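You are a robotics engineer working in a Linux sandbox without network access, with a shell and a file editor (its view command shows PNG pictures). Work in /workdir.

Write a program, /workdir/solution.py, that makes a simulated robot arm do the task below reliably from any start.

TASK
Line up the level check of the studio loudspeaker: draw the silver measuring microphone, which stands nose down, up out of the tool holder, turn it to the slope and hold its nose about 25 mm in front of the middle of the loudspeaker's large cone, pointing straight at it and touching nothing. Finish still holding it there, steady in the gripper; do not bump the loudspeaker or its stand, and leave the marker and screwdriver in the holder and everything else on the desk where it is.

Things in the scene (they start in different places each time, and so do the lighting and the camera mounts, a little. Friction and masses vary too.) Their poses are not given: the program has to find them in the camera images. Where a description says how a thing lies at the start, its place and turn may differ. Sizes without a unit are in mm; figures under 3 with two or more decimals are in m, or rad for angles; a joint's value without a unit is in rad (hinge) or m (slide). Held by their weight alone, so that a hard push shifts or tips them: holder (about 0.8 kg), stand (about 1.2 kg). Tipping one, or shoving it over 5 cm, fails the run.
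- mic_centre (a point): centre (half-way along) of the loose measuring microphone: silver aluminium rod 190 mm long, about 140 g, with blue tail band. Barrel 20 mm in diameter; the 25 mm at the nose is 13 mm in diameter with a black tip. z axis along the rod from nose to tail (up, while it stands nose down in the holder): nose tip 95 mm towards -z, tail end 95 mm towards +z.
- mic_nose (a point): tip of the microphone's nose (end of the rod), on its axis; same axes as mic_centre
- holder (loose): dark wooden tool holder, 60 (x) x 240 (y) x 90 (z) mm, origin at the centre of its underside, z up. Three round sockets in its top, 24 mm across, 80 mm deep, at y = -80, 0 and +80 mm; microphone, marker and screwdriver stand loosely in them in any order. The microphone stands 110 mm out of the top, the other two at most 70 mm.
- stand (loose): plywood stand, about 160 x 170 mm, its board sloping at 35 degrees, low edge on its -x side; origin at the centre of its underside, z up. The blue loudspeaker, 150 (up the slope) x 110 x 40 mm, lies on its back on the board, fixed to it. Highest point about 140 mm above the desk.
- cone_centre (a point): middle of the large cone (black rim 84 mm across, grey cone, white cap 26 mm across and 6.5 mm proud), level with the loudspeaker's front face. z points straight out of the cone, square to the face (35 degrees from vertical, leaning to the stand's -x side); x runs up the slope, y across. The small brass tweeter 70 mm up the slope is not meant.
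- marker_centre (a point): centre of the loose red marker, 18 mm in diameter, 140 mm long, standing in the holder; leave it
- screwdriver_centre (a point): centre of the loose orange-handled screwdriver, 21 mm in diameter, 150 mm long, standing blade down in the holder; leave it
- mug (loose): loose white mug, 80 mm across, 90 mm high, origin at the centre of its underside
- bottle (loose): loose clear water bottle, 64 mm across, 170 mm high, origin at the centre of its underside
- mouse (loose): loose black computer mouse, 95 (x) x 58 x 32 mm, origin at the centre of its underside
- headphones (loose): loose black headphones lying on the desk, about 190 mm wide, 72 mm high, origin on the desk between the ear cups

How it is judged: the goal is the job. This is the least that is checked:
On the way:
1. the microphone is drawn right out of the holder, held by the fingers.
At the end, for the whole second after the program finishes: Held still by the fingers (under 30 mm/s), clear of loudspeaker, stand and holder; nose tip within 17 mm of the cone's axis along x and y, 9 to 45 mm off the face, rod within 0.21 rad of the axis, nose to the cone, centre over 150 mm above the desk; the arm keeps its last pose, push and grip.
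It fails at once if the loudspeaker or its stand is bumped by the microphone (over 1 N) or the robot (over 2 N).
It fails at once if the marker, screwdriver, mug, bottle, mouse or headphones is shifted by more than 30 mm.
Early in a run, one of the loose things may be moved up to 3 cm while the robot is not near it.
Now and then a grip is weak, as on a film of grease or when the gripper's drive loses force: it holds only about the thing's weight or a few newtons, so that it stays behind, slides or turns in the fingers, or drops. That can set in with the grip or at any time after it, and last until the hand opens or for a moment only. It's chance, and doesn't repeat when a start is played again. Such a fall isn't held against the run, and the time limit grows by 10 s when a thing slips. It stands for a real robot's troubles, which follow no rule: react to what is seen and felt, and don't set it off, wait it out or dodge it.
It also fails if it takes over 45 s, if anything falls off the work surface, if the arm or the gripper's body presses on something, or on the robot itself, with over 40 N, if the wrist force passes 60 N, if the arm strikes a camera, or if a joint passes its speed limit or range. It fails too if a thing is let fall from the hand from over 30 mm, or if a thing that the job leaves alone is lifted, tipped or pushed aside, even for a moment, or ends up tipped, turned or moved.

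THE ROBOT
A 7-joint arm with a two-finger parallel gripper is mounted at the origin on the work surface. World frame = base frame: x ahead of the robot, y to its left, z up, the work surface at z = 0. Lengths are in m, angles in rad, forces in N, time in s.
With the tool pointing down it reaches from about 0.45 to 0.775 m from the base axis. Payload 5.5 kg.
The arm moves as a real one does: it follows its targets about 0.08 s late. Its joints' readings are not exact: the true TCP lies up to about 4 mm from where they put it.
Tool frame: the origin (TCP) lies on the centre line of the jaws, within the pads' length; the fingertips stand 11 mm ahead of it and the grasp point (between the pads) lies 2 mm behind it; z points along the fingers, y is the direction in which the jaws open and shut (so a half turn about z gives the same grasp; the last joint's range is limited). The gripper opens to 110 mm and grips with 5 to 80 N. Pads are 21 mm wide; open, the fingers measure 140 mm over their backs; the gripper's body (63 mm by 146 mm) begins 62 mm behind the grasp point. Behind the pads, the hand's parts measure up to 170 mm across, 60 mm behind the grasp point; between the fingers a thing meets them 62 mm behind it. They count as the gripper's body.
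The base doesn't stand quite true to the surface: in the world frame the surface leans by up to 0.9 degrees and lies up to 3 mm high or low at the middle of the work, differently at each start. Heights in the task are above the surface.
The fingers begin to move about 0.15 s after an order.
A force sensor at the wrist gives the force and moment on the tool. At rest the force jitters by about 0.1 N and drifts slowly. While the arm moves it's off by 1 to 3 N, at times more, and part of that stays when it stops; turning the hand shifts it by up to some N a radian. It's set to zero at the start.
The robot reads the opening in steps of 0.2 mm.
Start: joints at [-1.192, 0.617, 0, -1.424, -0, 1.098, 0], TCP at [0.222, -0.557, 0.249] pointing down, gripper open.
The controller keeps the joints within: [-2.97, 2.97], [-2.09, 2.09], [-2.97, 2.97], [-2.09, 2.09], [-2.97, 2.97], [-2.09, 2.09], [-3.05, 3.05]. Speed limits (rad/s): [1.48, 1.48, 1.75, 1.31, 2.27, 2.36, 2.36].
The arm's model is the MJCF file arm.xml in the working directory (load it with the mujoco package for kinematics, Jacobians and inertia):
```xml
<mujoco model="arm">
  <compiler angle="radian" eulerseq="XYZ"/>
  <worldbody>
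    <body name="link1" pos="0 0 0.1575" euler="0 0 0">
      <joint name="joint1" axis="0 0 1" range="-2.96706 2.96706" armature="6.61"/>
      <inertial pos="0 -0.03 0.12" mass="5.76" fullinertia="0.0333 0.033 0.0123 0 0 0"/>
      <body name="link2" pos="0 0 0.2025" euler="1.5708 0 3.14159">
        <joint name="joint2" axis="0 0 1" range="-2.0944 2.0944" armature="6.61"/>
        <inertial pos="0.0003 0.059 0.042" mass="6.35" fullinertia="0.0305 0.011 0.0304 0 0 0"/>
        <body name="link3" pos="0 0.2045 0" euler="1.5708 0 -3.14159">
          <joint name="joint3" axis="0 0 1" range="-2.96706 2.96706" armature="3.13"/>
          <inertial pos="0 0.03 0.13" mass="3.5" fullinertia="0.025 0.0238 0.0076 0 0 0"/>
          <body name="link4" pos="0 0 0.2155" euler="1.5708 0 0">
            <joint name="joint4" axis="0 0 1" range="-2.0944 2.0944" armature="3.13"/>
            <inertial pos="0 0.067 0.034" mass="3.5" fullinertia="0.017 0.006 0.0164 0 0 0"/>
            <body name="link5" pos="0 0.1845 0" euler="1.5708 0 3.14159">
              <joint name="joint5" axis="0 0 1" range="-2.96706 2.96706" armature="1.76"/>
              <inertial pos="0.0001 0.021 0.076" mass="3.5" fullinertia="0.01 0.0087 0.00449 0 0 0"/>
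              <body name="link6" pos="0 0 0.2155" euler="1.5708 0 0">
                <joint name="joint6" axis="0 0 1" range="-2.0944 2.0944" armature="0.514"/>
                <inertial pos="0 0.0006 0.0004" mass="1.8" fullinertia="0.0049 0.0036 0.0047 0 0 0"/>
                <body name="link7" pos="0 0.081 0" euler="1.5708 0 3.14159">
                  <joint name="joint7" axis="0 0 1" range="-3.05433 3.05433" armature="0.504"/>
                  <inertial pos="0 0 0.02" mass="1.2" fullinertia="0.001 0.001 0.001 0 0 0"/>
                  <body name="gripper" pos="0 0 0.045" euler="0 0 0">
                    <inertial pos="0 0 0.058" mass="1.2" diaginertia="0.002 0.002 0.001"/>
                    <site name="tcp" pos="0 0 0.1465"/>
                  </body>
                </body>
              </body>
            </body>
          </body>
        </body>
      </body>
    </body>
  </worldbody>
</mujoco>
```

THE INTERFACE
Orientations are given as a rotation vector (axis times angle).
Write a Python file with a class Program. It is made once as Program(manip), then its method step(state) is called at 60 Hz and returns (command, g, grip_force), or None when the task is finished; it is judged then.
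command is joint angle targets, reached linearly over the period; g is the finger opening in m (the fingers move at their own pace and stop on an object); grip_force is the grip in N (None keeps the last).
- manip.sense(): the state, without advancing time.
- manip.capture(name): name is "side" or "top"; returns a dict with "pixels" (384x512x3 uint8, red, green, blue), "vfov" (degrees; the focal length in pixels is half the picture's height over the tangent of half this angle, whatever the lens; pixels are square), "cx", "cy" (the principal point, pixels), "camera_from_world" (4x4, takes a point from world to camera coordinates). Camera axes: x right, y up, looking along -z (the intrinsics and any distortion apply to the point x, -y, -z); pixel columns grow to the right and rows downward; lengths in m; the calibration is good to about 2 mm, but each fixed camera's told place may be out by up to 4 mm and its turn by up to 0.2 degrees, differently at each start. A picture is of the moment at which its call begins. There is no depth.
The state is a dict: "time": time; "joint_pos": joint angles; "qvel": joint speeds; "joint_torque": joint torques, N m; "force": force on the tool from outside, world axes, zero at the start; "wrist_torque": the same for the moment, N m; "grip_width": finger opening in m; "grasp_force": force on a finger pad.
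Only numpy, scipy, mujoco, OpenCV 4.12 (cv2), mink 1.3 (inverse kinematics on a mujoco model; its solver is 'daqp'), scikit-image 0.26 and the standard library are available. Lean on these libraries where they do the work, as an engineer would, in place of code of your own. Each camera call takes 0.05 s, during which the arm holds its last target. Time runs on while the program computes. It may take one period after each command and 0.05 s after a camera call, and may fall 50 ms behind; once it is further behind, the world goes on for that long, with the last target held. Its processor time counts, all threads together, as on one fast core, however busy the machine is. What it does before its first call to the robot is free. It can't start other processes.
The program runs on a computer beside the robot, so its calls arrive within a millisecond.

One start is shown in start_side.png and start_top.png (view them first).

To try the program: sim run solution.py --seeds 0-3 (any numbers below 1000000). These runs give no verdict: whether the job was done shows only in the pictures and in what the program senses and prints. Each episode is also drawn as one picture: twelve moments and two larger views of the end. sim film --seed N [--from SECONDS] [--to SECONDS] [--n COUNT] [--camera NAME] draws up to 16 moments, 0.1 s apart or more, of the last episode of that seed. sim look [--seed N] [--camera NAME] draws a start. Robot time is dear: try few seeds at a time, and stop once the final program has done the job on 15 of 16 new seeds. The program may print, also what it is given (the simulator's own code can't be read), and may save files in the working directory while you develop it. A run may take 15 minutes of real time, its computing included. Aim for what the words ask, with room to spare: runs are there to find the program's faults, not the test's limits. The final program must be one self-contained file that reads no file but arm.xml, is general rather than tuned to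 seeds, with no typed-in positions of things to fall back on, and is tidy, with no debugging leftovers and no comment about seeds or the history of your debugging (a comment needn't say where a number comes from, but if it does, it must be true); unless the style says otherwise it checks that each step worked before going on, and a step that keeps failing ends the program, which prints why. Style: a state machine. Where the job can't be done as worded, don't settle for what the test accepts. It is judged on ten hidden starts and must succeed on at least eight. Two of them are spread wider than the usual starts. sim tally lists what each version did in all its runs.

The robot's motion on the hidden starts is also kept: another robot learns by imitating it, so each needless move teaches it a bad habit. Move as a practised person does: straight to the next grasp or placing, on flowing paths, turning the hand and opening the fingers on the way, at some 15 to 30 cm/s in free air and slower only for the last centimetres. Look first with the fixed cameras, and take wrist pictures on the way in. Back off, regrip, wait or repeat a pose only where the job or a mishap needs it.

```bash
cd /workdir; ls -la; cat arm.xml | head -5; sim --help; nproc; python -V
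```

View /workdir/start_side.png

View /workdir/start_top.png

```text
total 576
drwxr-xr-x  3 agent agent   4096 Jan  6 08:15 .
drwxr-xr-x 23 root  root    4096 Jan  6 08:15 ..
-rw-r--r--  1 agent agent   2241 Jan  1  1970 arm.xml
drwxr-xr-x  2 agent agent   4096 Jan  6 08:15 pics
-rw-r--r--  1 agent agent 311768 Jan  1  1970 start_side.png
-rw-r--r--  1 agent agent 257887 Jan  1  1970 start_top.png
<mujoco model="arm">
  <compiler angle="radian" eulerseq="XYZ"/>
  <worldbody>
    <body name="link1" pos="0 0 0.1575" euler="0 0 0">
      <joint name="joint1" axis="0 0 1" range="-2.96706 2.96706" armature="6.61"/>
usage: sim [-h] {run,look,film,tally} ...

positional arguments:
  {run,look,film,tally}

options:
  -h, --help            show this help message and exit
4
Python 3.13.15
```

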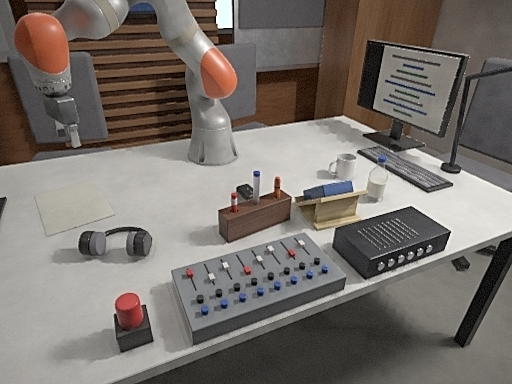

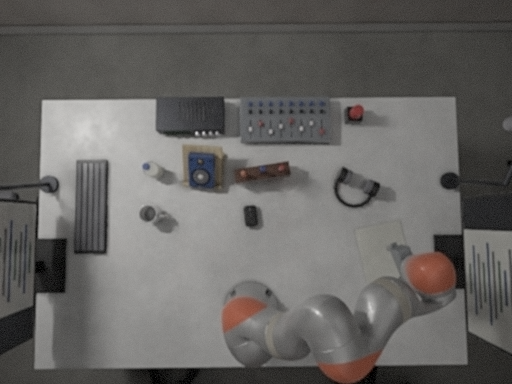

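```bash
cd /workdir; for c in run look film tally; do sim $c --help; done; ls pics
mkdir -p data
cat > grab.py <<'E'
import numpy as np, pickle, time, os
class Program:
    def __init__(s, manip):
        s.m=manip
        st=manip.sense(); print(st)
        out=[]
        for i in range(4):
            for n in ('side','top'):
                c=manip.capture(n); c['name']=n; out.append(c)
        for c in out[:2]: print({k:v for k,v in c.items() if k!='pixels'})
        pickle.dump(out,open('data/g_%d.pkl'%time.time_ns(),'wb'))
    def step(s,st): return None
E
sim run grab.py --seeds 0-3; ls data pics
```

```text
usage: sim run [-h] [--seeds SEEDS] [--film] program

positional arguments:
  program

options:
  -h, --help     show this help message and exit
  --seeds SEEDS
  --film
usage: sim look [-h] [--seed SEED] [--camera CAMERA]

options:
  -h, --help       show this help message and exit
  --seed SEED
  --camera CAMERA
usage: sim film [-h] [--seed SEED] [--from START] [--to STOP] [--n N]
                [--camera CAMERA]

options:
  -h, --help       show this help message and exit
  --seed SEED
  --from START
  --to STOP
  --n N
  --camera CAMERA
usage: sim tally [-h] [program]

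positional arguments:
  program

options:
  -h, --help  show this help message and exit
seed 0: ran (1.7 s)
  peaks (forces smoothed over 0.04 s; joint_speed as a share of its limit): {'wrist_N': 0.05, 'joint_speed': 0.0}
  printed:
    {'time': 0.0, 'joint_pos': array([-1.19200115e+00,  6.17299572e-01,  2.31544955e-06, -1.42439902e+00,
           -3.97418770e-08,  1.09829607e+00,  2.04990352e-06]), 'qvel': array([-0.00162874, -0.00075613, -0.00139376, -0.00035402,  0.00044402,
            0.00151911,  0.00025912]), 'joint_torque': array([-1.75592560e-01, -6.00029141e+01, -5.59983194e-01,  2.48761002e+01,
           -6.38810277e-01, -2.96377483e-02,  1.97237174e-02]), 'force': array([0., 0., 0.]), 'wrist_torque': array([-0.00137056, -0.00088653, -0.00206154]), 'grasp_force': 0.0, 'grip_width': 0.110442}
    {'vfov': 59.281327293478796, 'cx': 250.70873677690776, 'cy': 190.17551483218642, 'camera_from_world': array([[ 0.39744092,  0.91738902,  0.02093091, -0.16486368],
           [-0.44084721,  0.17088402,  0.88116536,  0.15010194],
           [ 0.80479467, -0.3594385 ,  0.47234469, -1.60534749],
           [ 0.        ,  0.        ,  0.        ,  1.        ]]), 'name': 'side'}
    {'vfov': 54.462406816478385, 'cx': 255.7105950331914, 'cy': 194.87990459701524, 'camera_from_world': array([[-0.00593436, -0.99995739, -0.00707072, -0.04006967],
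           [ 0.99754812, -0.00641283,  0.06968951, -0.51426856],
           [-0.06973188, -0.00663982,  0.99754367, -1.63185133],
           [ 0.        ,  0.        ,  0.        ,  1.        ]]), 'name': 'top'}
seed 1: ran (1.7 s)
  peaks (forces smoothed over 0.04 s; joint_speed as a share of its limit): {'wrist_N': 0.03, 'joint_speed': 0.0}
  printed:
    {'time': 0.0, 'joint_pos': array([-1.19199976e+00,  6.17300945e-01,  4.27210256e-07, -1.42440059e+00,
            3.53113991e-07,  1.09829968e+00, -6.44207086e-07]), 'qvel': array([-0.00099435, -0.00036688,  0.00126554,  0.00119846,  0.00113854,
            0.00190423,  0.00056005]), 'joint_torque': array([ 7.13639452e-01, -6.01128210e+01, -1.20163695e-01,  2.48390698e+01,
           -5.74132379e-01, -7.82566892e-03,  1.95179098e-02]), 'force': array([0., 0., 0.]), 'wrist_torque': array([ 0.00203435, -0.0046545 ,  0.00137708]), 'grasp_force': 0.0, 'grip_width': 0.110442}
    {'vfov': 59.281327293478796, 'cx': 250.70873677690776, 'cy': 190.17551483218642, 'camera_from_world': array([[ 0.41461224,  0.90951067, -0.0297831 , -0.18247725],
           [-0.42321142,  0.22169369,  0.87848961,  0.14357338],
           [ 0.8055984 , -0.351628  ,  0.47683222, -1.6065019 ],
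           [ 0.        ,  0.        ,  0.        ,  1.        ]]), 'name': 'side'}
    {'vfov': 54.462406816478385, 'cx': 255.7105950331914, 'cy': 194.87990459701524, 'camera_from_world': array([[-2.05626319e-02, -9.99788561e-01,  1.05650889e-04,
            -2.13022870e-02],
           [ 9.97780140e-01, -2.05146297e-02,  6.33556754e-02,
            -5.10042670e-01],
           [-6.33401122e-02,  1.40817579e-03,  9.97991006e-01,
            -1.65635820e+00],
           [ 0.00000000e+00,  0.00000000e+00,  0.00000000e+00,
             1.00000000e+00]]), 'name': 'top'}
seed 2: ran (1.7 s)
  peaks (forces smoothed over 0.04 s; joint_speed as a share of its limit): {'wrist_N': 0.04, 'joint_speed': 0.0}
  printed:
    {'time': 0.0, 'joint_pos': array([-1.19199779e+00,  6.17300850e-01,  1.23769387e-06, -1.42439946e+00,
           -1.28129017e-06,  1.09830109e+00,  4.08675100e-07]), 'qvel': array([ 8.57797839e-04,  5.71923861e-04,  7.96602801e-04, -8.66905703e-04,
            7.11972796e-04,  6.12032676e-04,  9.92537873e-05]), 'joint_torque': array([-3.82628546e-01, -5.99725951e+01, -6.82895840e-01,  2.48901488e+01,
           -6.44043254e-01, -3.15389686e-02, -3.57420461e-03]), 'force': array([0., 0., 0.]), 'wrist_torque': array([ 0.00051234,  0.00267294, -0.00145578]), 'grasp_force': 0.0, 'grip_width': 0.110442}
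    {'vfov': 59.281327293478796, 'cx': 250.70873677690776, 'cy': 190.17551483218642, 'camera_from_world': array([[ 0.38484379,  0.92276164,  0.02015466, -0.15622015],
           [-0.47875501,  0.18090354,  0.85910858,  0.18600196],
           [ 0.78910639, -0.34027175,  0.51139636, -1.60718386],
           [ 0.        ,  0.        ,  0.        ,  1.        ]]), 'name': 'side'}
    {'vfov': 54.462406816478385, 'cx': 255.7105950331914, 'cy': 194.87990459701524, 'camera_from_world': array([[ 0.0124722 , -0.99988068,  0.00911438, -0.05117172],
           [ 0.99705115,  0.01312611,  0.07560896, -0.51375817],
           [-0.07571957,  0.00814449,  0.99709589, -1.65346829],
           [ 0.        ,  0.        ,  0.        ,  1.        ]]), 'name': 'top'}
seed 3: ran (1.7 s)
  peaks (forces smoothed over 0.04 s; joint_speed as a share of its limit): {'wrist_N': 0.03, 'joint_speed': 0.0}
  printed:
    {'time': 0.0, 'joint_pos': array([-1.19199920e+00,  6.17300511e-01, -1.33360281e-07, -1.42439967e+00,
            2.39017868e-06,  1.09829897e+00,  9.87664124e-07]), 'qvel': array([ 6.68665954e-05,  1.40333407e-03, -4.98304637e-04,  6.51010265e-04,
           -2.37455344e-04,  4.76672995e-04, -2.71362239e-04]), 'joint_torque': array([-9.11637231e-01, -6.03053027e+01, -9.46646272e-01,  2.47073632e+01,
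           -6.68733448e-01,  1.60406508e-02,  2.39819995e-02]), 'force': array([0., 0., 0.]), 'wrist_torque': array([-0.00135395, -0.00188224, -0.00287826]), 'grasp_force': 0.0, 'grip_width': 0.110442}
    {'vfov': 59.281327293478796, 'cx': 250.70873677690776, 'cy': 190.17551483218642, 'camera_from_world': array([[ 0.38300207,  0.92362911,  0.01478817, -0.14887575],
           [-0.45354728,  0.17407822,  0.87406615,  0.14738683],
           [ 0.80473864, -0.34147628,  0.48558179, -1.57788263],
           [ 0.        ,  0.        ,  0.        ,  1.        ]]), 'name': 'side'}
    {'vfov': 54.462406816478385, 'cx': 255.7105950331914, 'cy': 194.87990459701524, 'camera_from_world': array([[ 0.02345453, -0.99967202, -0.01028272, -0.02840497],
           [ 0.99749815,  0.02271494,  0.06694382, -0.49228244],
           [-0.06668829, -0.01182713,  0.99770376, -1.65503794],
           [ 0.        ,  0.        ,  0.        ,  1.        ]]), 'name': 'top'}
4 run
data:
g_1799223619575213913.pkl
g_1799223619599859050.pkl
g_1799223619753366790.pkl
g_1799223619852309501.pkl

pics:
```

```bash
cd /workdir; cat > view.py <<'E'
import pickle,glob,cv2,numpy as np,sys
fs=sorted(glob.glob('data/g_*.pkl'))
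def proj(c,p):
    q=c['camera_from_world']@np.r_[p,1]; f=192/np.tan(np.radians(c['vfov'])/2)
    return np.array([c['cx']+f*q[0]/-q[2],c['cy']-f*q[1]/-q[2]])
rows=[]
for f in fs:
    d=pickle.load(open(f,'rb')); r=[]
    for n in('side','top'):
        cs=[c for c in d if c['name']==n]; print(n,np.linalg.inv(cs[0]['camera_from_world'])[:3,3],np.std([c['pixels'].astype(float) for c in cs],0,ddof=1).mean())
        im=cs[0]['pixels']
        u=proj(cs[0],[.6,.08,.05]).astype(int)
        r.append(cv2.resize(im[u[1]-55:u[1]+55,u[0]-100:u[0]+100,::-1],None,fx=4,fy=4,interpolation=cv2.INTER_CUBIC))
    rows.append(np.hstack(r))
cv2.imwrite('v.png',np.vstack(rows))
E
python view.py; sim look --seed 5; ls . pics
```

View /workdir/v.png

```text
side [ 1.43061456 -0.43075536  0.63446941] 2.0104542715120126
top [ 0.4035585  -0.02942868  1.68534693] 2.348958403303553
side [ 1.39364974 -0.42696035  0.63956683] 2.1253447193655495
top [ 0.38134539 -0.03678784  1.68390076] 2.1967279795859564
side [ 1.41740878 -0.43637371  0.66526067] 2.263164887972601
top [ 0.38768148 -0.03095531  1.68797756] 2.258207444766052
side [ 1.42367069 -0.4514296   0.62946348] 2.2755339935093395
top [ 0.39897778 -0.05420108  1.66339877] 2.0819458861543105
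picture: /workdir/pics/look_1.png
.:
arm.xml
data
grab.py
pics
start_side.png
start_top.png
v.png
view.py

pics:
look_1.png
```

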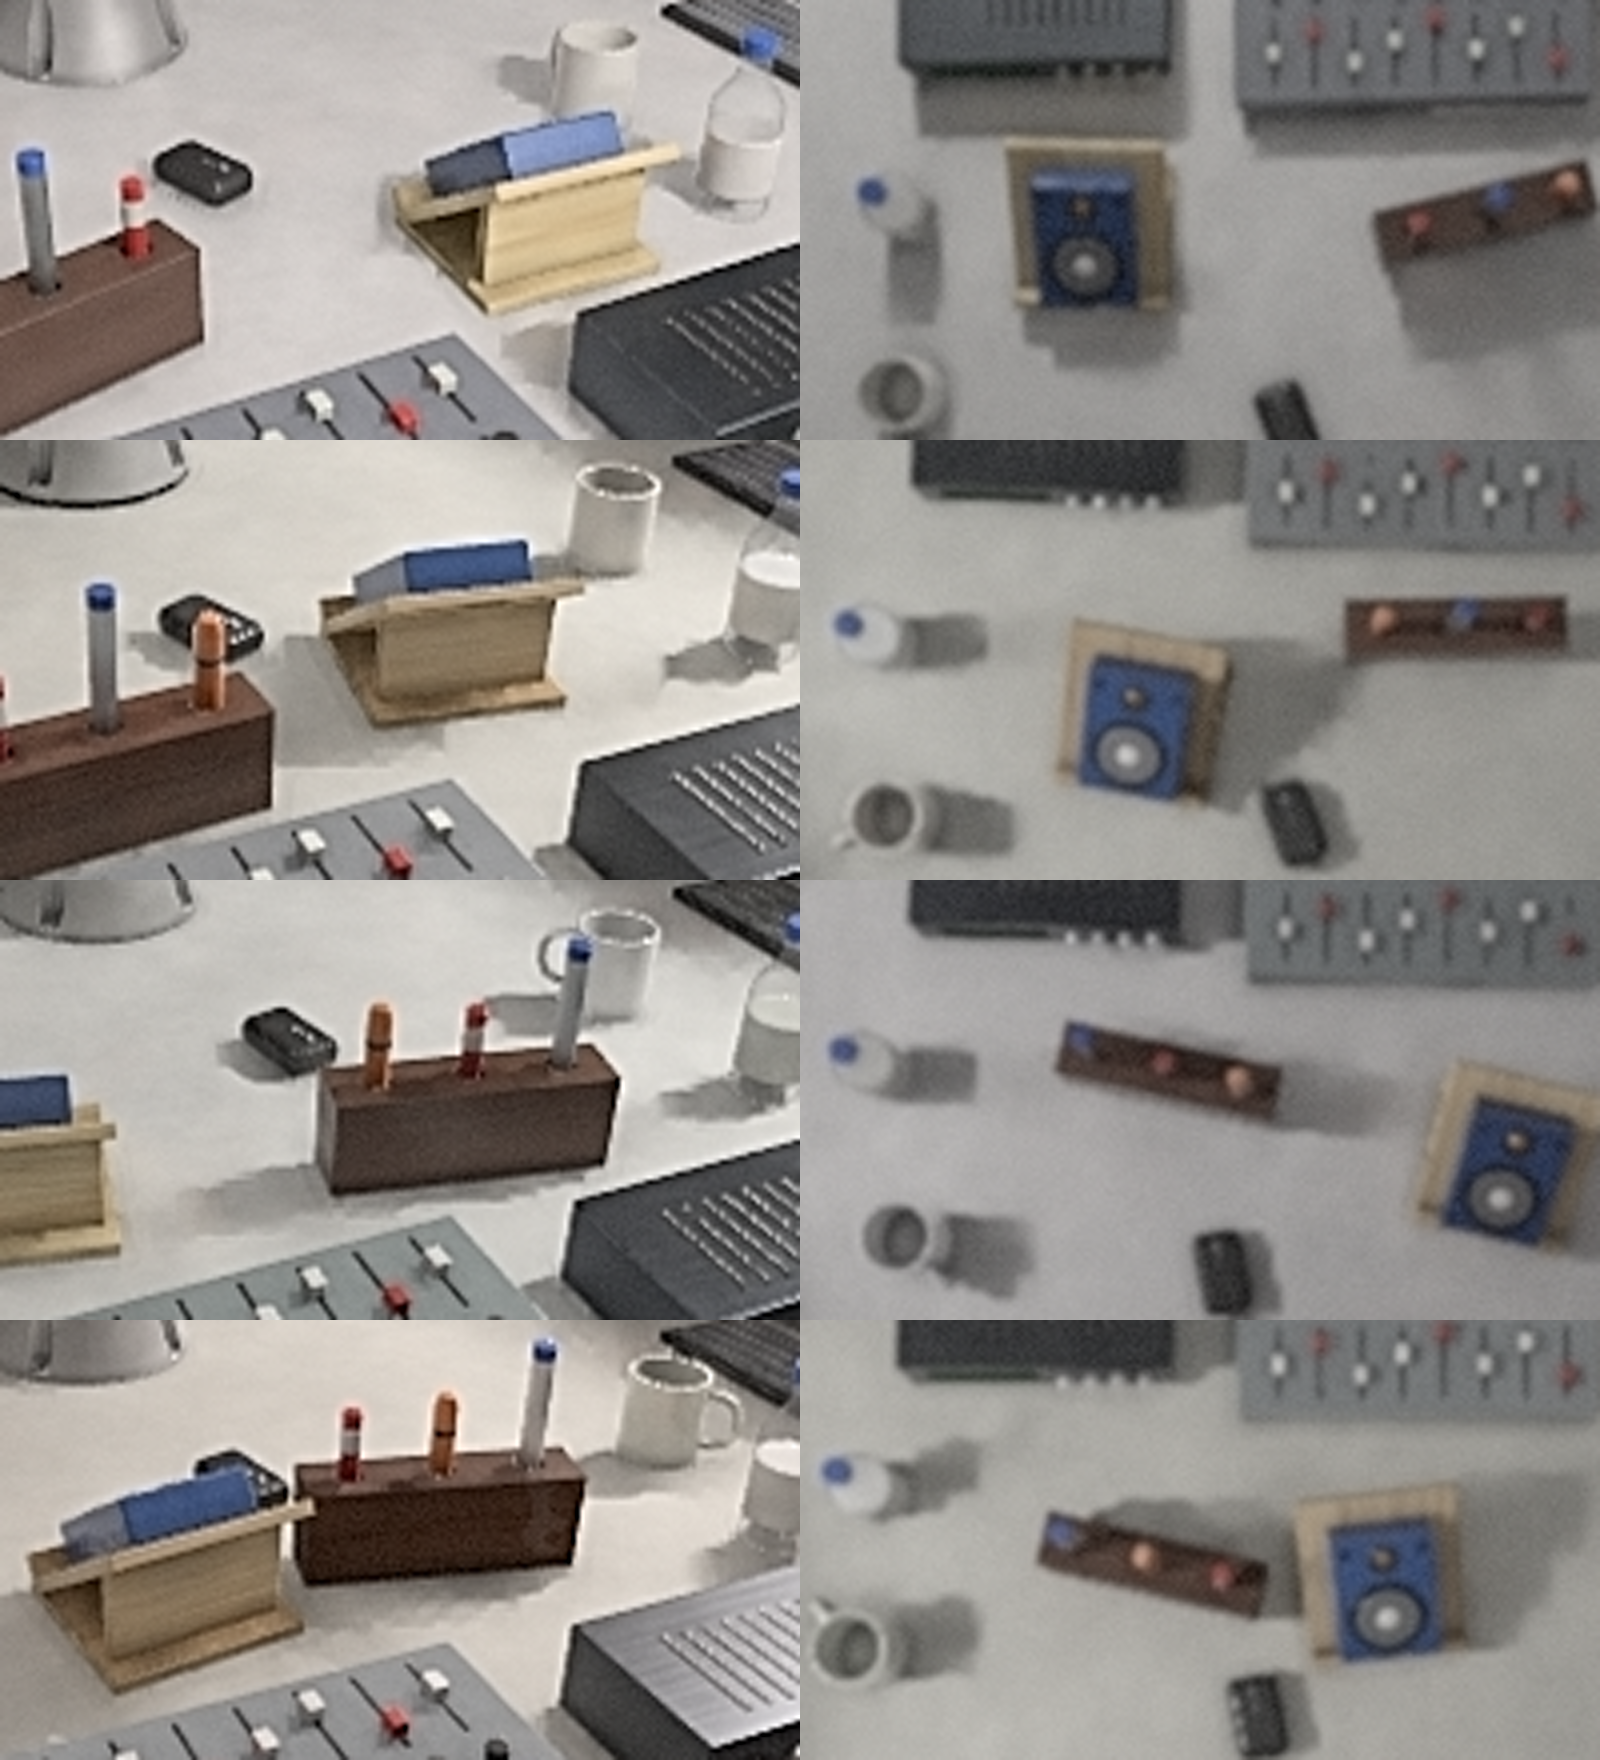

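View /workdir/pics/look_1.png

```bash
cd /workdir; sed -i 's/; print(st)//; /for c in out\[:2\]/d; s/range(4)/range(2)/' grab.py; sim run grab.py --seeds 4-11 | grep -v peaks; python - <<'E'
import pickle,glob,cv2,numpy as np
fs=sorted(glob.glob('data/g_*.pkl'))[4:]
ims=[]
for f in fs:
    d=pickle.load(open(f,'rb'))
    ims.append(cv2.resize(np.hstack([d[0]['pixels'][130:290,170:430],d[1]['pixels'][90:250,110:370]])[...,::-1],None,fx=1.8,fy=1.8,interpolation=cv2.INTER_CUBIC))
cv2.imwrite('v.png',np.vstack([np.hstack(ims[i:i+2]) for i in range(0,8,2)]))
E
```

View /workdir/v.png

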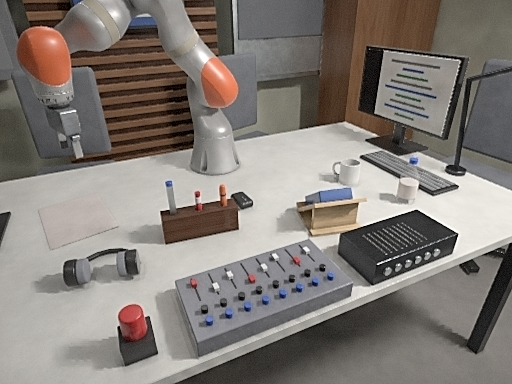

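```text
seed 4: ran (1.5 s)
seed 5: ran (1.5 s)
seed 6: ran (1.5 s)
seed 7: ran (1.5 s)
seed 8: ran (1.5 s)
seed 9: ran (1.5 s)
seed 10: ran (1.5 s)
seed 11: ran (1.5 s)
8 run
```

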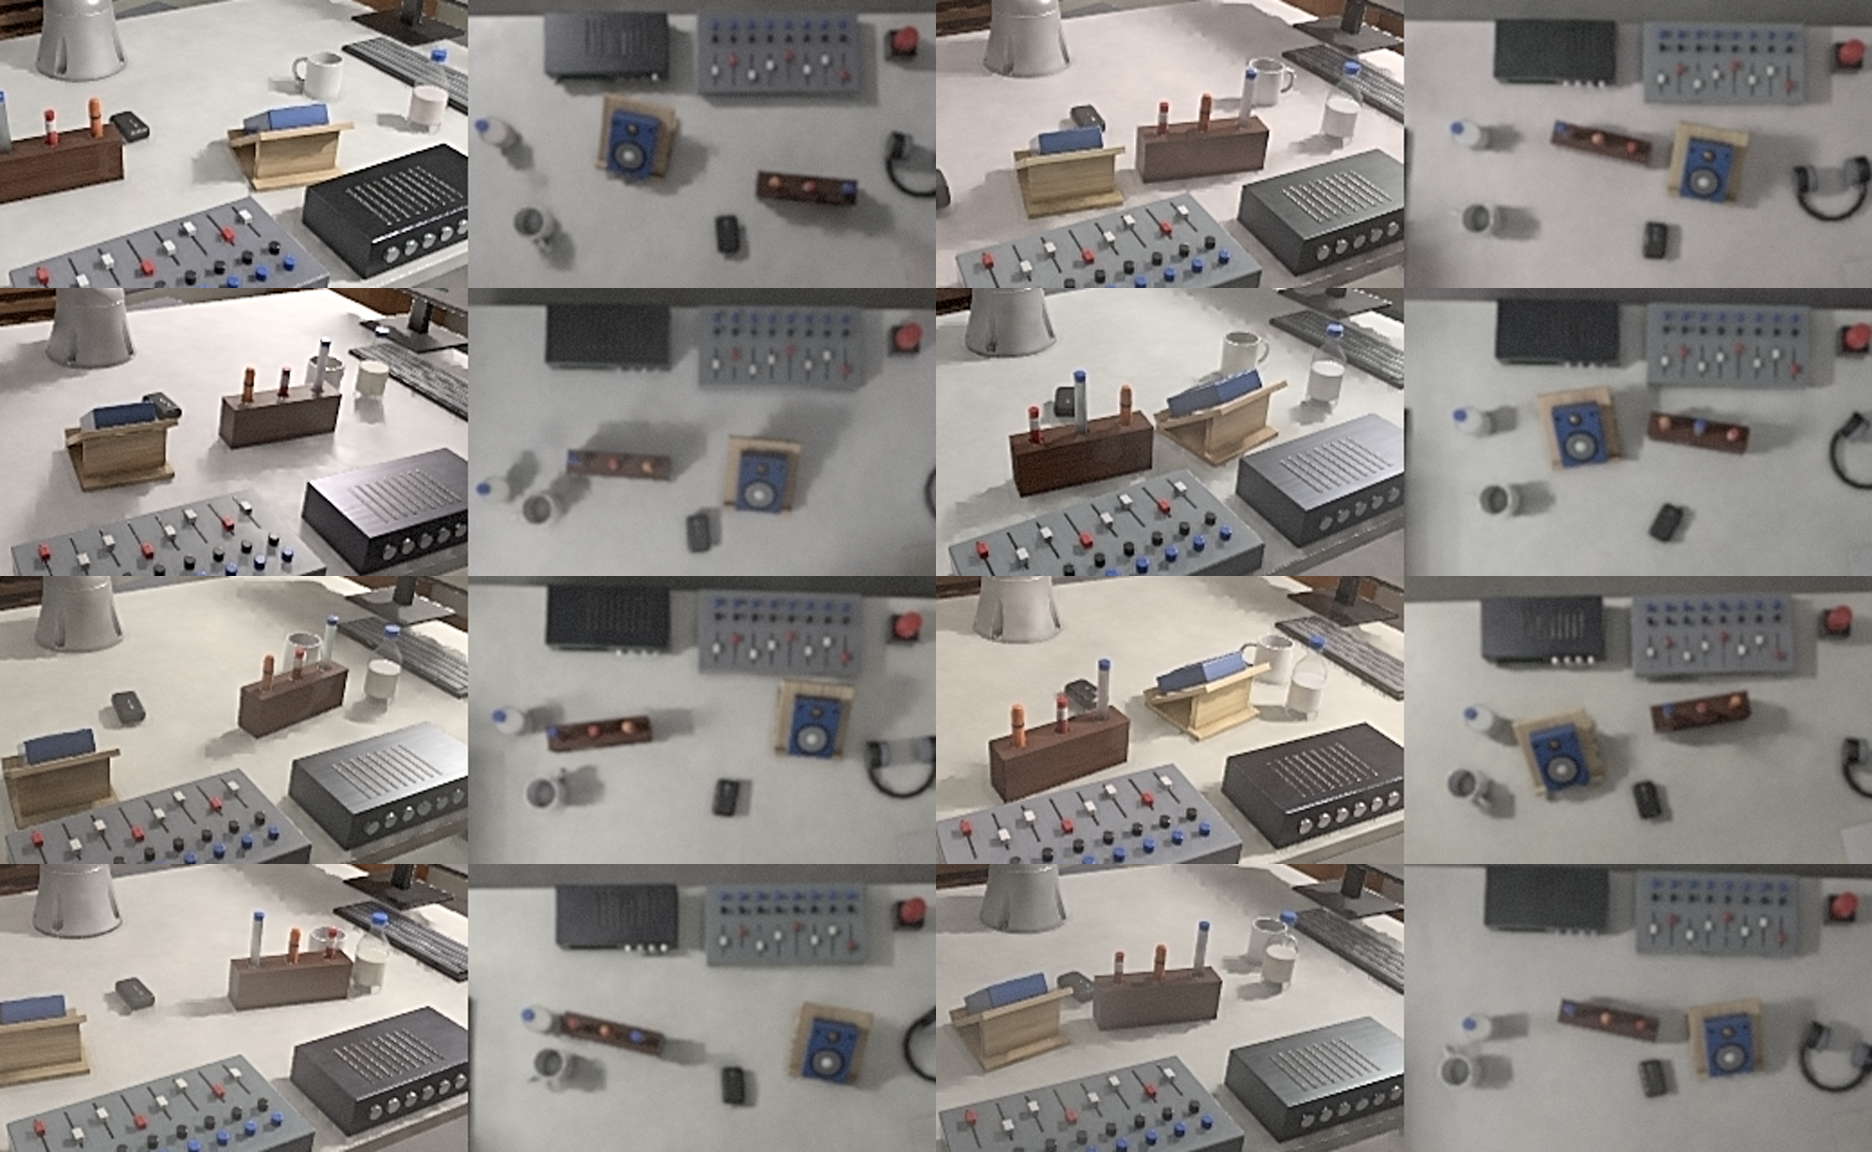

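```bash
cd /workdir; cat > v2.py <<'E'
import pickle,glob,cv2,numpy as np,mujoco
m=mujoco.MjModel.from_xml_path('arm.xml');d=mujoco.MjData(m)
d.qpos[:]=[-1.192,.617,0,-1.424,0,1.098,0];mujoco.mj_kinematics(m,d);print(d.site_xpos,d.site_xmat.reshape(3,3))
for x in(.5,.55,.6,.65):
    n=np.array([-.574,0,.819]);w=np.array([x,.1,.085])+n*(.175+.2725);print(x,np.linalg.norm(w-[0,0,.36]),'min .411')
fs=sorted(glob.glob('data/g_*.pkl'))
rows=[]
for i in (0,3,6,8,9,11):
    d=pickle.load(open(fs[i],'rb'));r=[]
    for k,sl in((0,np.s_[140:270,160:420]),(1,np.s_[110:240,110:370])):
        im=d[k]['pixels'][sl].astype(np.float32); im/=np.median(im.reshape(-1,3),0)
        R,G,B=im.transpose(2,0,1)
        bl=(B-R)/(B+R+.3)
        r.append(np.clip(128+bl*300,0,255))
        r.append(np.clip(G*200,0,255))
    rows.append(np.hstack(r))
cv2.imwrite('v.png',cv2.resize(np.vstack(rows),None,fx=1.9,fy=1.9,interpolation=cv2.INTER_CUBIC))
E
python v2.py
```

View /workdir/v.png

```text
[[ 0.22199326 -0.55774882  0.2488315 ]] [[-3.69800808e-01  9.29110565e-01  9.59620235e-04]
 [ 9.29107450e-01  3.69802054e-01 -2.40566374e-03]
 [-2.58999713e-03  1.97391162e-06 -9.99996646e-01]]
0.5 0.27836547151406904 min .411
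0.55 0.32295639911797697 min .411
0.6 0.36893676386509655 min .411
0.65 0.41584592787623886 min .411
[ WARN:0@0.141] global loadsave.cpp:1063 imwrite_ Unsupported depth image for selected encoder is fallbacked to CV_8U.
```

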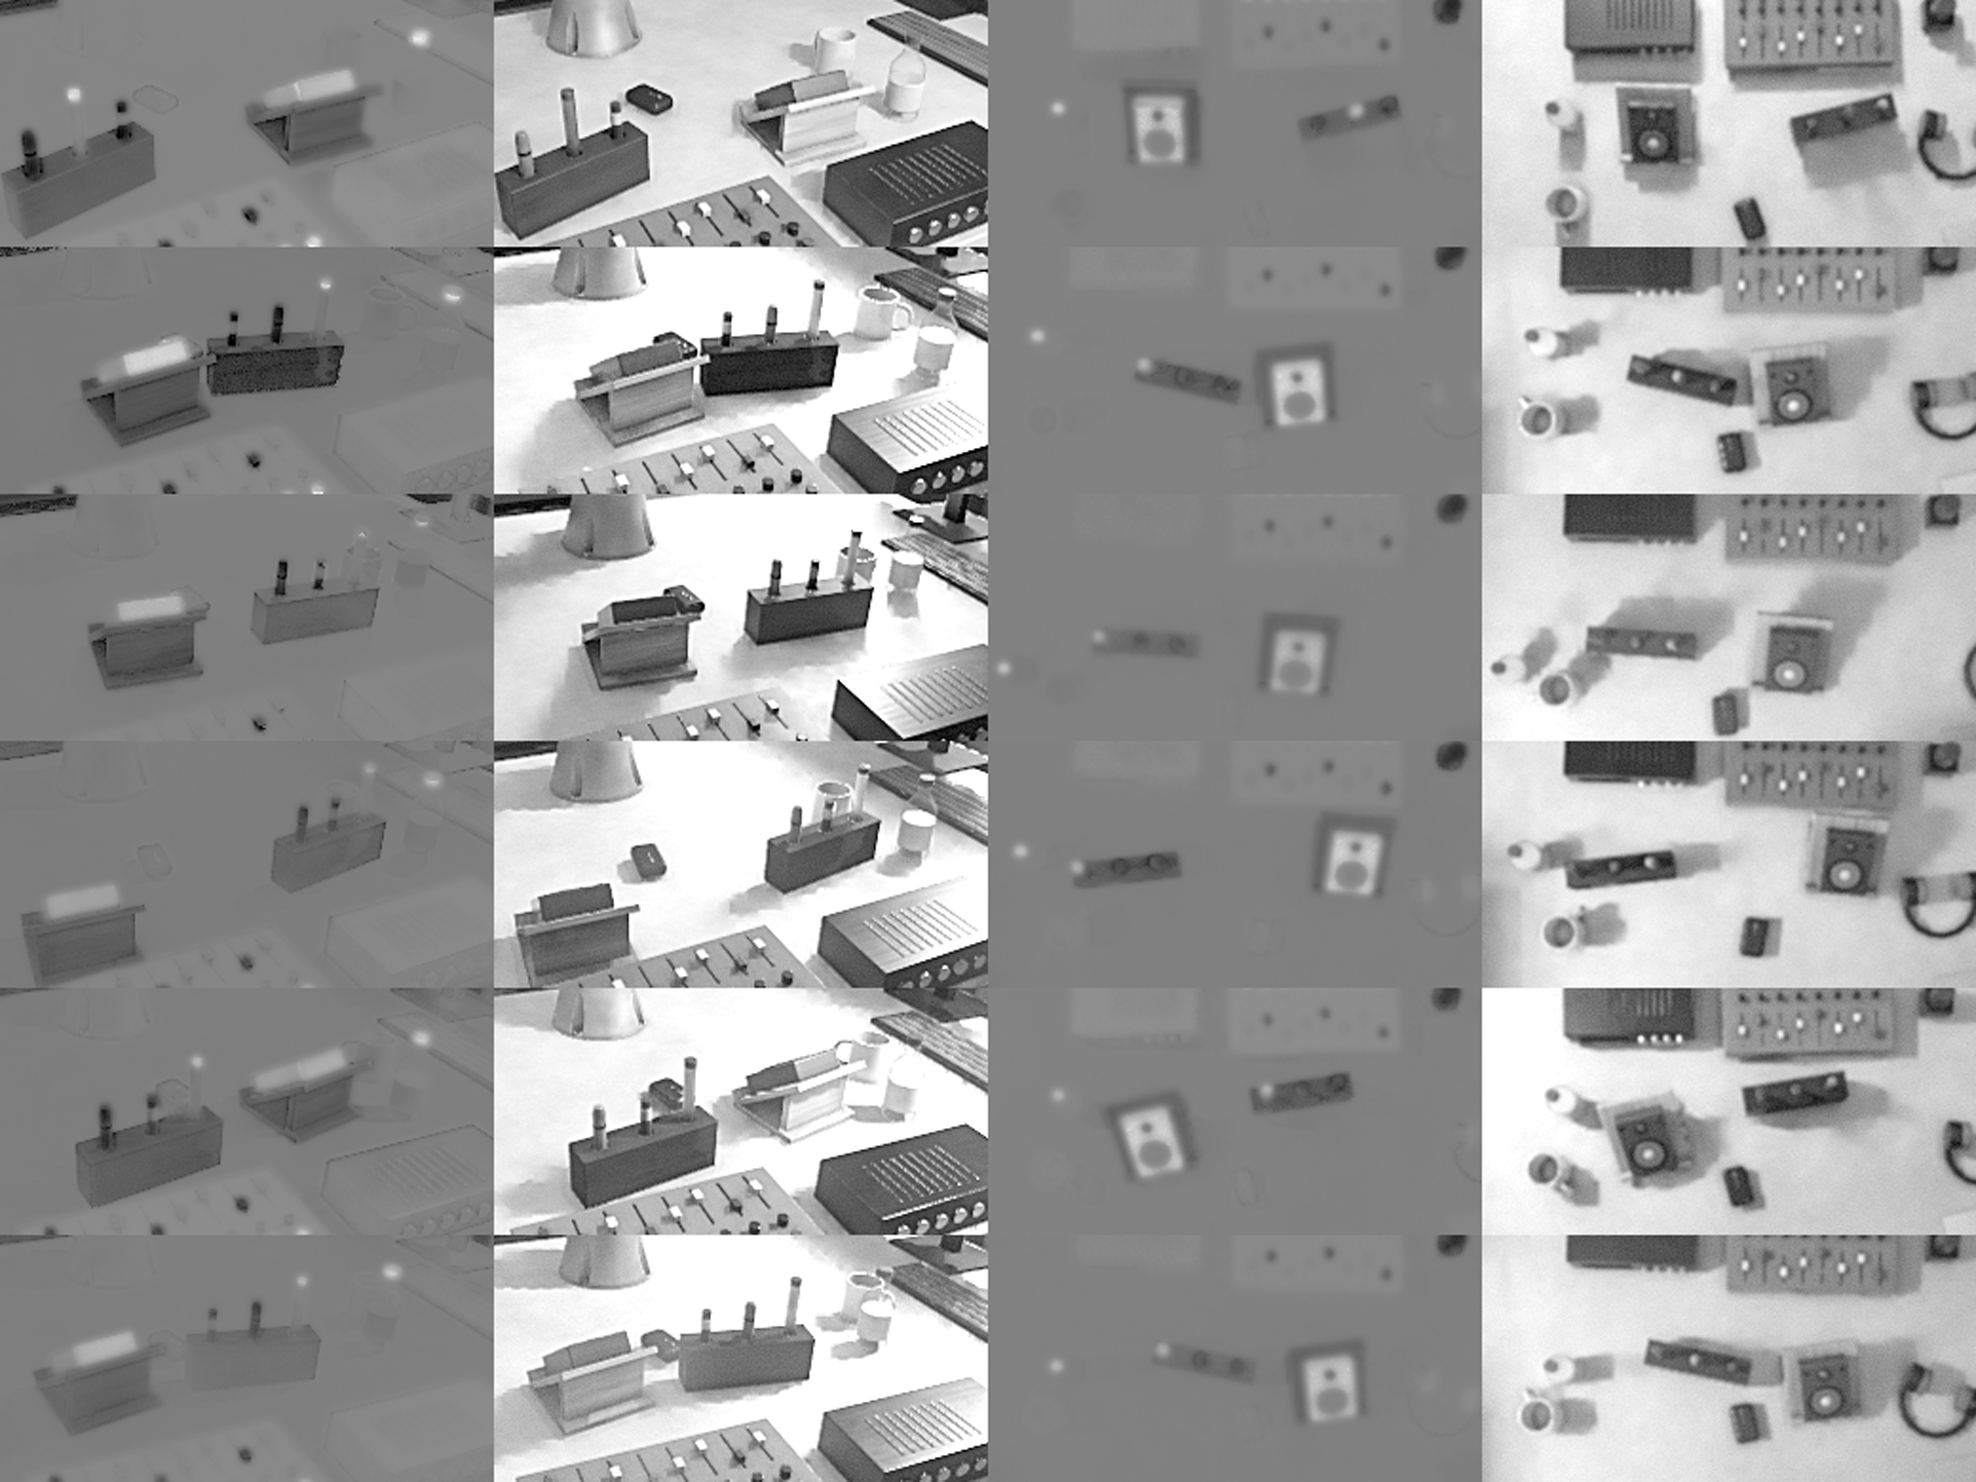

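```bash
cd /workdir; cat > p1.py <<'E'
import pickle,glob,cv2,numpy as np
from scipy.spatial.transform import Rotation as Rot
from scipy.optimize import least_squares
class Picture:
    def __init__(s,shot):
        s.rgb=shot['pixels'];T=shot['camera_from_world'];s.R=T[:3,:3];s.eye=-s.R.T@T[:3,3]
        s.f=s.rgb.shape[0]/2/np.tan(np.radians(shot['vfov'])/2);s.c=np.array([shot['cx'],shot['cy']])
        g=np.stack(np.meshgrid(np.linspace(.25,.7,20),np.linspace(-.45,.45,30),[0.]),-1).reshape(-1,3)
        im=s.rgb.astype(np.float32)
        im/=np.median(s.sample(im,s.project(g)),0)
        r,g,b=cv2.split(im);s.lum=.3*r+.55*g+.15*b;t=r+b+.3
        s.blue=(b-r)/t;s.red=(r+b-2*g)/t;s.bg=(b-g)/t
    def project(s,P):
        q=(P-s.eye)@s.R.T
        return s.c+s.f*q[...,:2]*[1,-1]/-q[...,2:]
    def hit(s,uv,z):
        d=(uv-s.c)/s.f*[1,-1];d=np.concatenate([d,-np.ones_like(d[...,:1])],-1)@s.R
        return s.eye+d*(z-s.eye[2])/d[...,2:]
    def sample(s,im,uv):
        o=cv2.remap(im,uv.reshape(-1,uv.shape[-2],2).astype(np.float32),None,cv2.INTER_LINEAR,borderMode=cv2.BORDER_REPLICATE)
        return o.reshape(uv.shape[:-1]+im.shape[2:])
def load():
    for f in sorted(glob.glob('data/g_*.pkl')):
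        d=pickle.load(open(f,'rb'));yield Picture(d[0]),Picture(d[1])
def face(p):
    return np.array([p[0],p[1],p[2]]),Rot.from_euler('ZY',[p[3],-np.radians(35)]).as_matrix()
if __name__=='__main__':
    rect=[];rr=[];crops=[]
    for side,top in load():
        n,lab,st,ce=cv2.connectedComponentsWithStats((top.blue>.08).astype(np.uint8))
        k=1+np.argmax(st[1:,4]*(top.hit(ce[1:],.1)[:,0]<.75));pts=top.hit(np.argwhere(lab==k)[:,::-1].astype(float),.1)[:,:2]
        c,wh,an=cv2.minAreaRect(pts.astype(np.float32));yaw=np.radians((an+45)%90-45)
        # fit radial template
        X,Y=np.meshgrid(np.arange(-.04,.0401,.003),np.arange(-.04,.0401,.003));m=np.hypot(X,Y)<.04;L=np.c_[X[m],Y[m],0*X[m]]
        r=np.hypot(L[:,0],L[:,1]);sg=lambda x:1/(1+np.exp(x/.003));A=np.c_[sg(r-.013),sg(r-.033),np.ones(len(r))]
        def res(p):
            o,R=face([p[0],p[1],.085,yaw]);v=top.sample(top.lum,top.project(o+L@R.T));return v-A@np.linalg.lstsq(A,v,rcond=None)[0]
        p=least_squares(res,[c[0]-.02*np.cos(yaw),c[1]-.02*np.sin(yaw)],diff_step=None,jac=lambda p:np.stack([(res(p+d)-res(p-d))/.002 for d in np.eye(2)*.001],1)).x
        print(p.round(4),np.degrees(yaw).round(1),np.round(wh,3))
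        o,R=face([*p,.085,yaw]);X,Y=np.meshgrid(np.arange(-.08,.14,.0005),np.arange(-.1,.1,.0005));P=o+np.stack([X,Y,0*X],-1)@R.T
        rect.append(top.sample(top.rgb,top.project(P)))
        rr.append([top.sample(i,top.project(P)) for i in (top.lum,top.blue)])
        u=side.project(o).astype(int)-[30,35];cr=cv2.resize(side.rgb[u[1]:u[1]+60,u[0]:u[0]+80],None,fx=6,fy=6,interpolation=cv2.INTER_CUBIC)
        q=o+np.array([[-.05,-.055,0],[-.05,.055,0],[.1,.055,0],[.1,-.055,0],[.1,-.055,-.04]])@R.T
        cv2.polylines(cr,[((side.project(q)-u+.5)*6).astype(np.int32)],False,(255,0,0));crops.append(cr)
    a=np.mean(rr,0);print(a[0,200,::6].round(2));print(a[1,200,::6].round(2))
    im=np.vstack([np.hstack(crops[i:i+4]) for i in(0,4,8)]+[np.zeros((400,1920,3),np.uint8)])
    im[1080:,:440]=np.mean(rect,0)*1.4
    cv2.imwrite('v.png',im[...,::-1])
E
python p1.py
```

View /workdir/v.png

```text
[0.5534 0.2086] 2.6 [0.146 0.104]
[0.4951 0.156 ] -6.5 [0.11  0.139]
[ 0.498  -0.2417] -16.3 [0.104 0.138]
[ 0.5166 -0.118 ] 2.7 [0.138 0.107]
[0.5818 0.2018] -8.5 [0.107 0.148]
[ 0.5344 -0.107 ] -9.6 [0.106 0.137]
[ 0.4731 -0.1109] -3.9 [0.102 0.124]
[0.5755 0.189 ] 11.5 [0.143 0.108]
[ 0.5722 -0.2424] -7.0 [0.108 0.139]
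[0.5123 0.2153] 15.3 [0.149 0.106]
[ 0.4824 -0.2502] -12.1 [0.11 0.14]
[ 0.4808 -0.1939] 7.8 [0.136 0.108]
[0.94 0.92 0.91 0.89 0.88 0.87 0.86 0.82 0.77 0.68 0.58 0.47 0.38 0.33
 0.34 0.41 0.49 0.55 0.57 0.58 0.6  0.67 0.76 0.87 0.97 1.05 1.09 1.11
 1.09 1.01 0.91 0.77 0.66 0.6  0.59 0.59 0.57 0.52 0.43 0.36 0.34 0.37
 0.4  0.41 0.39 0.36 0.35 0.37 0.42 0.51 0.57 0.6  0.58 0.51 0.44 0.41
 0.42 0.46 0.5  0.52 0.51 0.49 0.47 0.47 0.51 0.58 0.66 0.72 0.77 0.8
 0.82 0.84 0.86 0.88]
[-0.   -0.   -0.   -0.    0.    0.    0.01  0.01  0.02  0.03  0.05  0.06
  0.08  0.08  0.08  0.06  0.05  0.04  0.03  0.02  0.02  0.01  0.01  0.01
  0.01  0.01  0.01  0.01  0.01  0.01  0.01  0.01  0.01  0.02  0.02  0.03
  0.04  0.06  0.09  0.12  0.15  0.16  0.16  0.16  0.15  0.13  0.09  0.05
  0.02 -0.   -0.01 -0.01  0.01  0.04  0.07  0.11  0.14  0.16  0.16  0.16
  0.15  0.13  0.11  0.07  0.04  0.   -0.03 -0.05 -0.06 -0.07 -0.08 -0.08
 -0.08 -0.08]
Traceback (most recent call last):
  File "/workdir/p1.py", line 48, in <module>
    im[1080:,:440]=np.mean(rect,0)*1.4
    ~~^^^^^^^^^^^^
ValueError: could not broadcast input array from shape (400,441,3) into shape (400,440,3)
```

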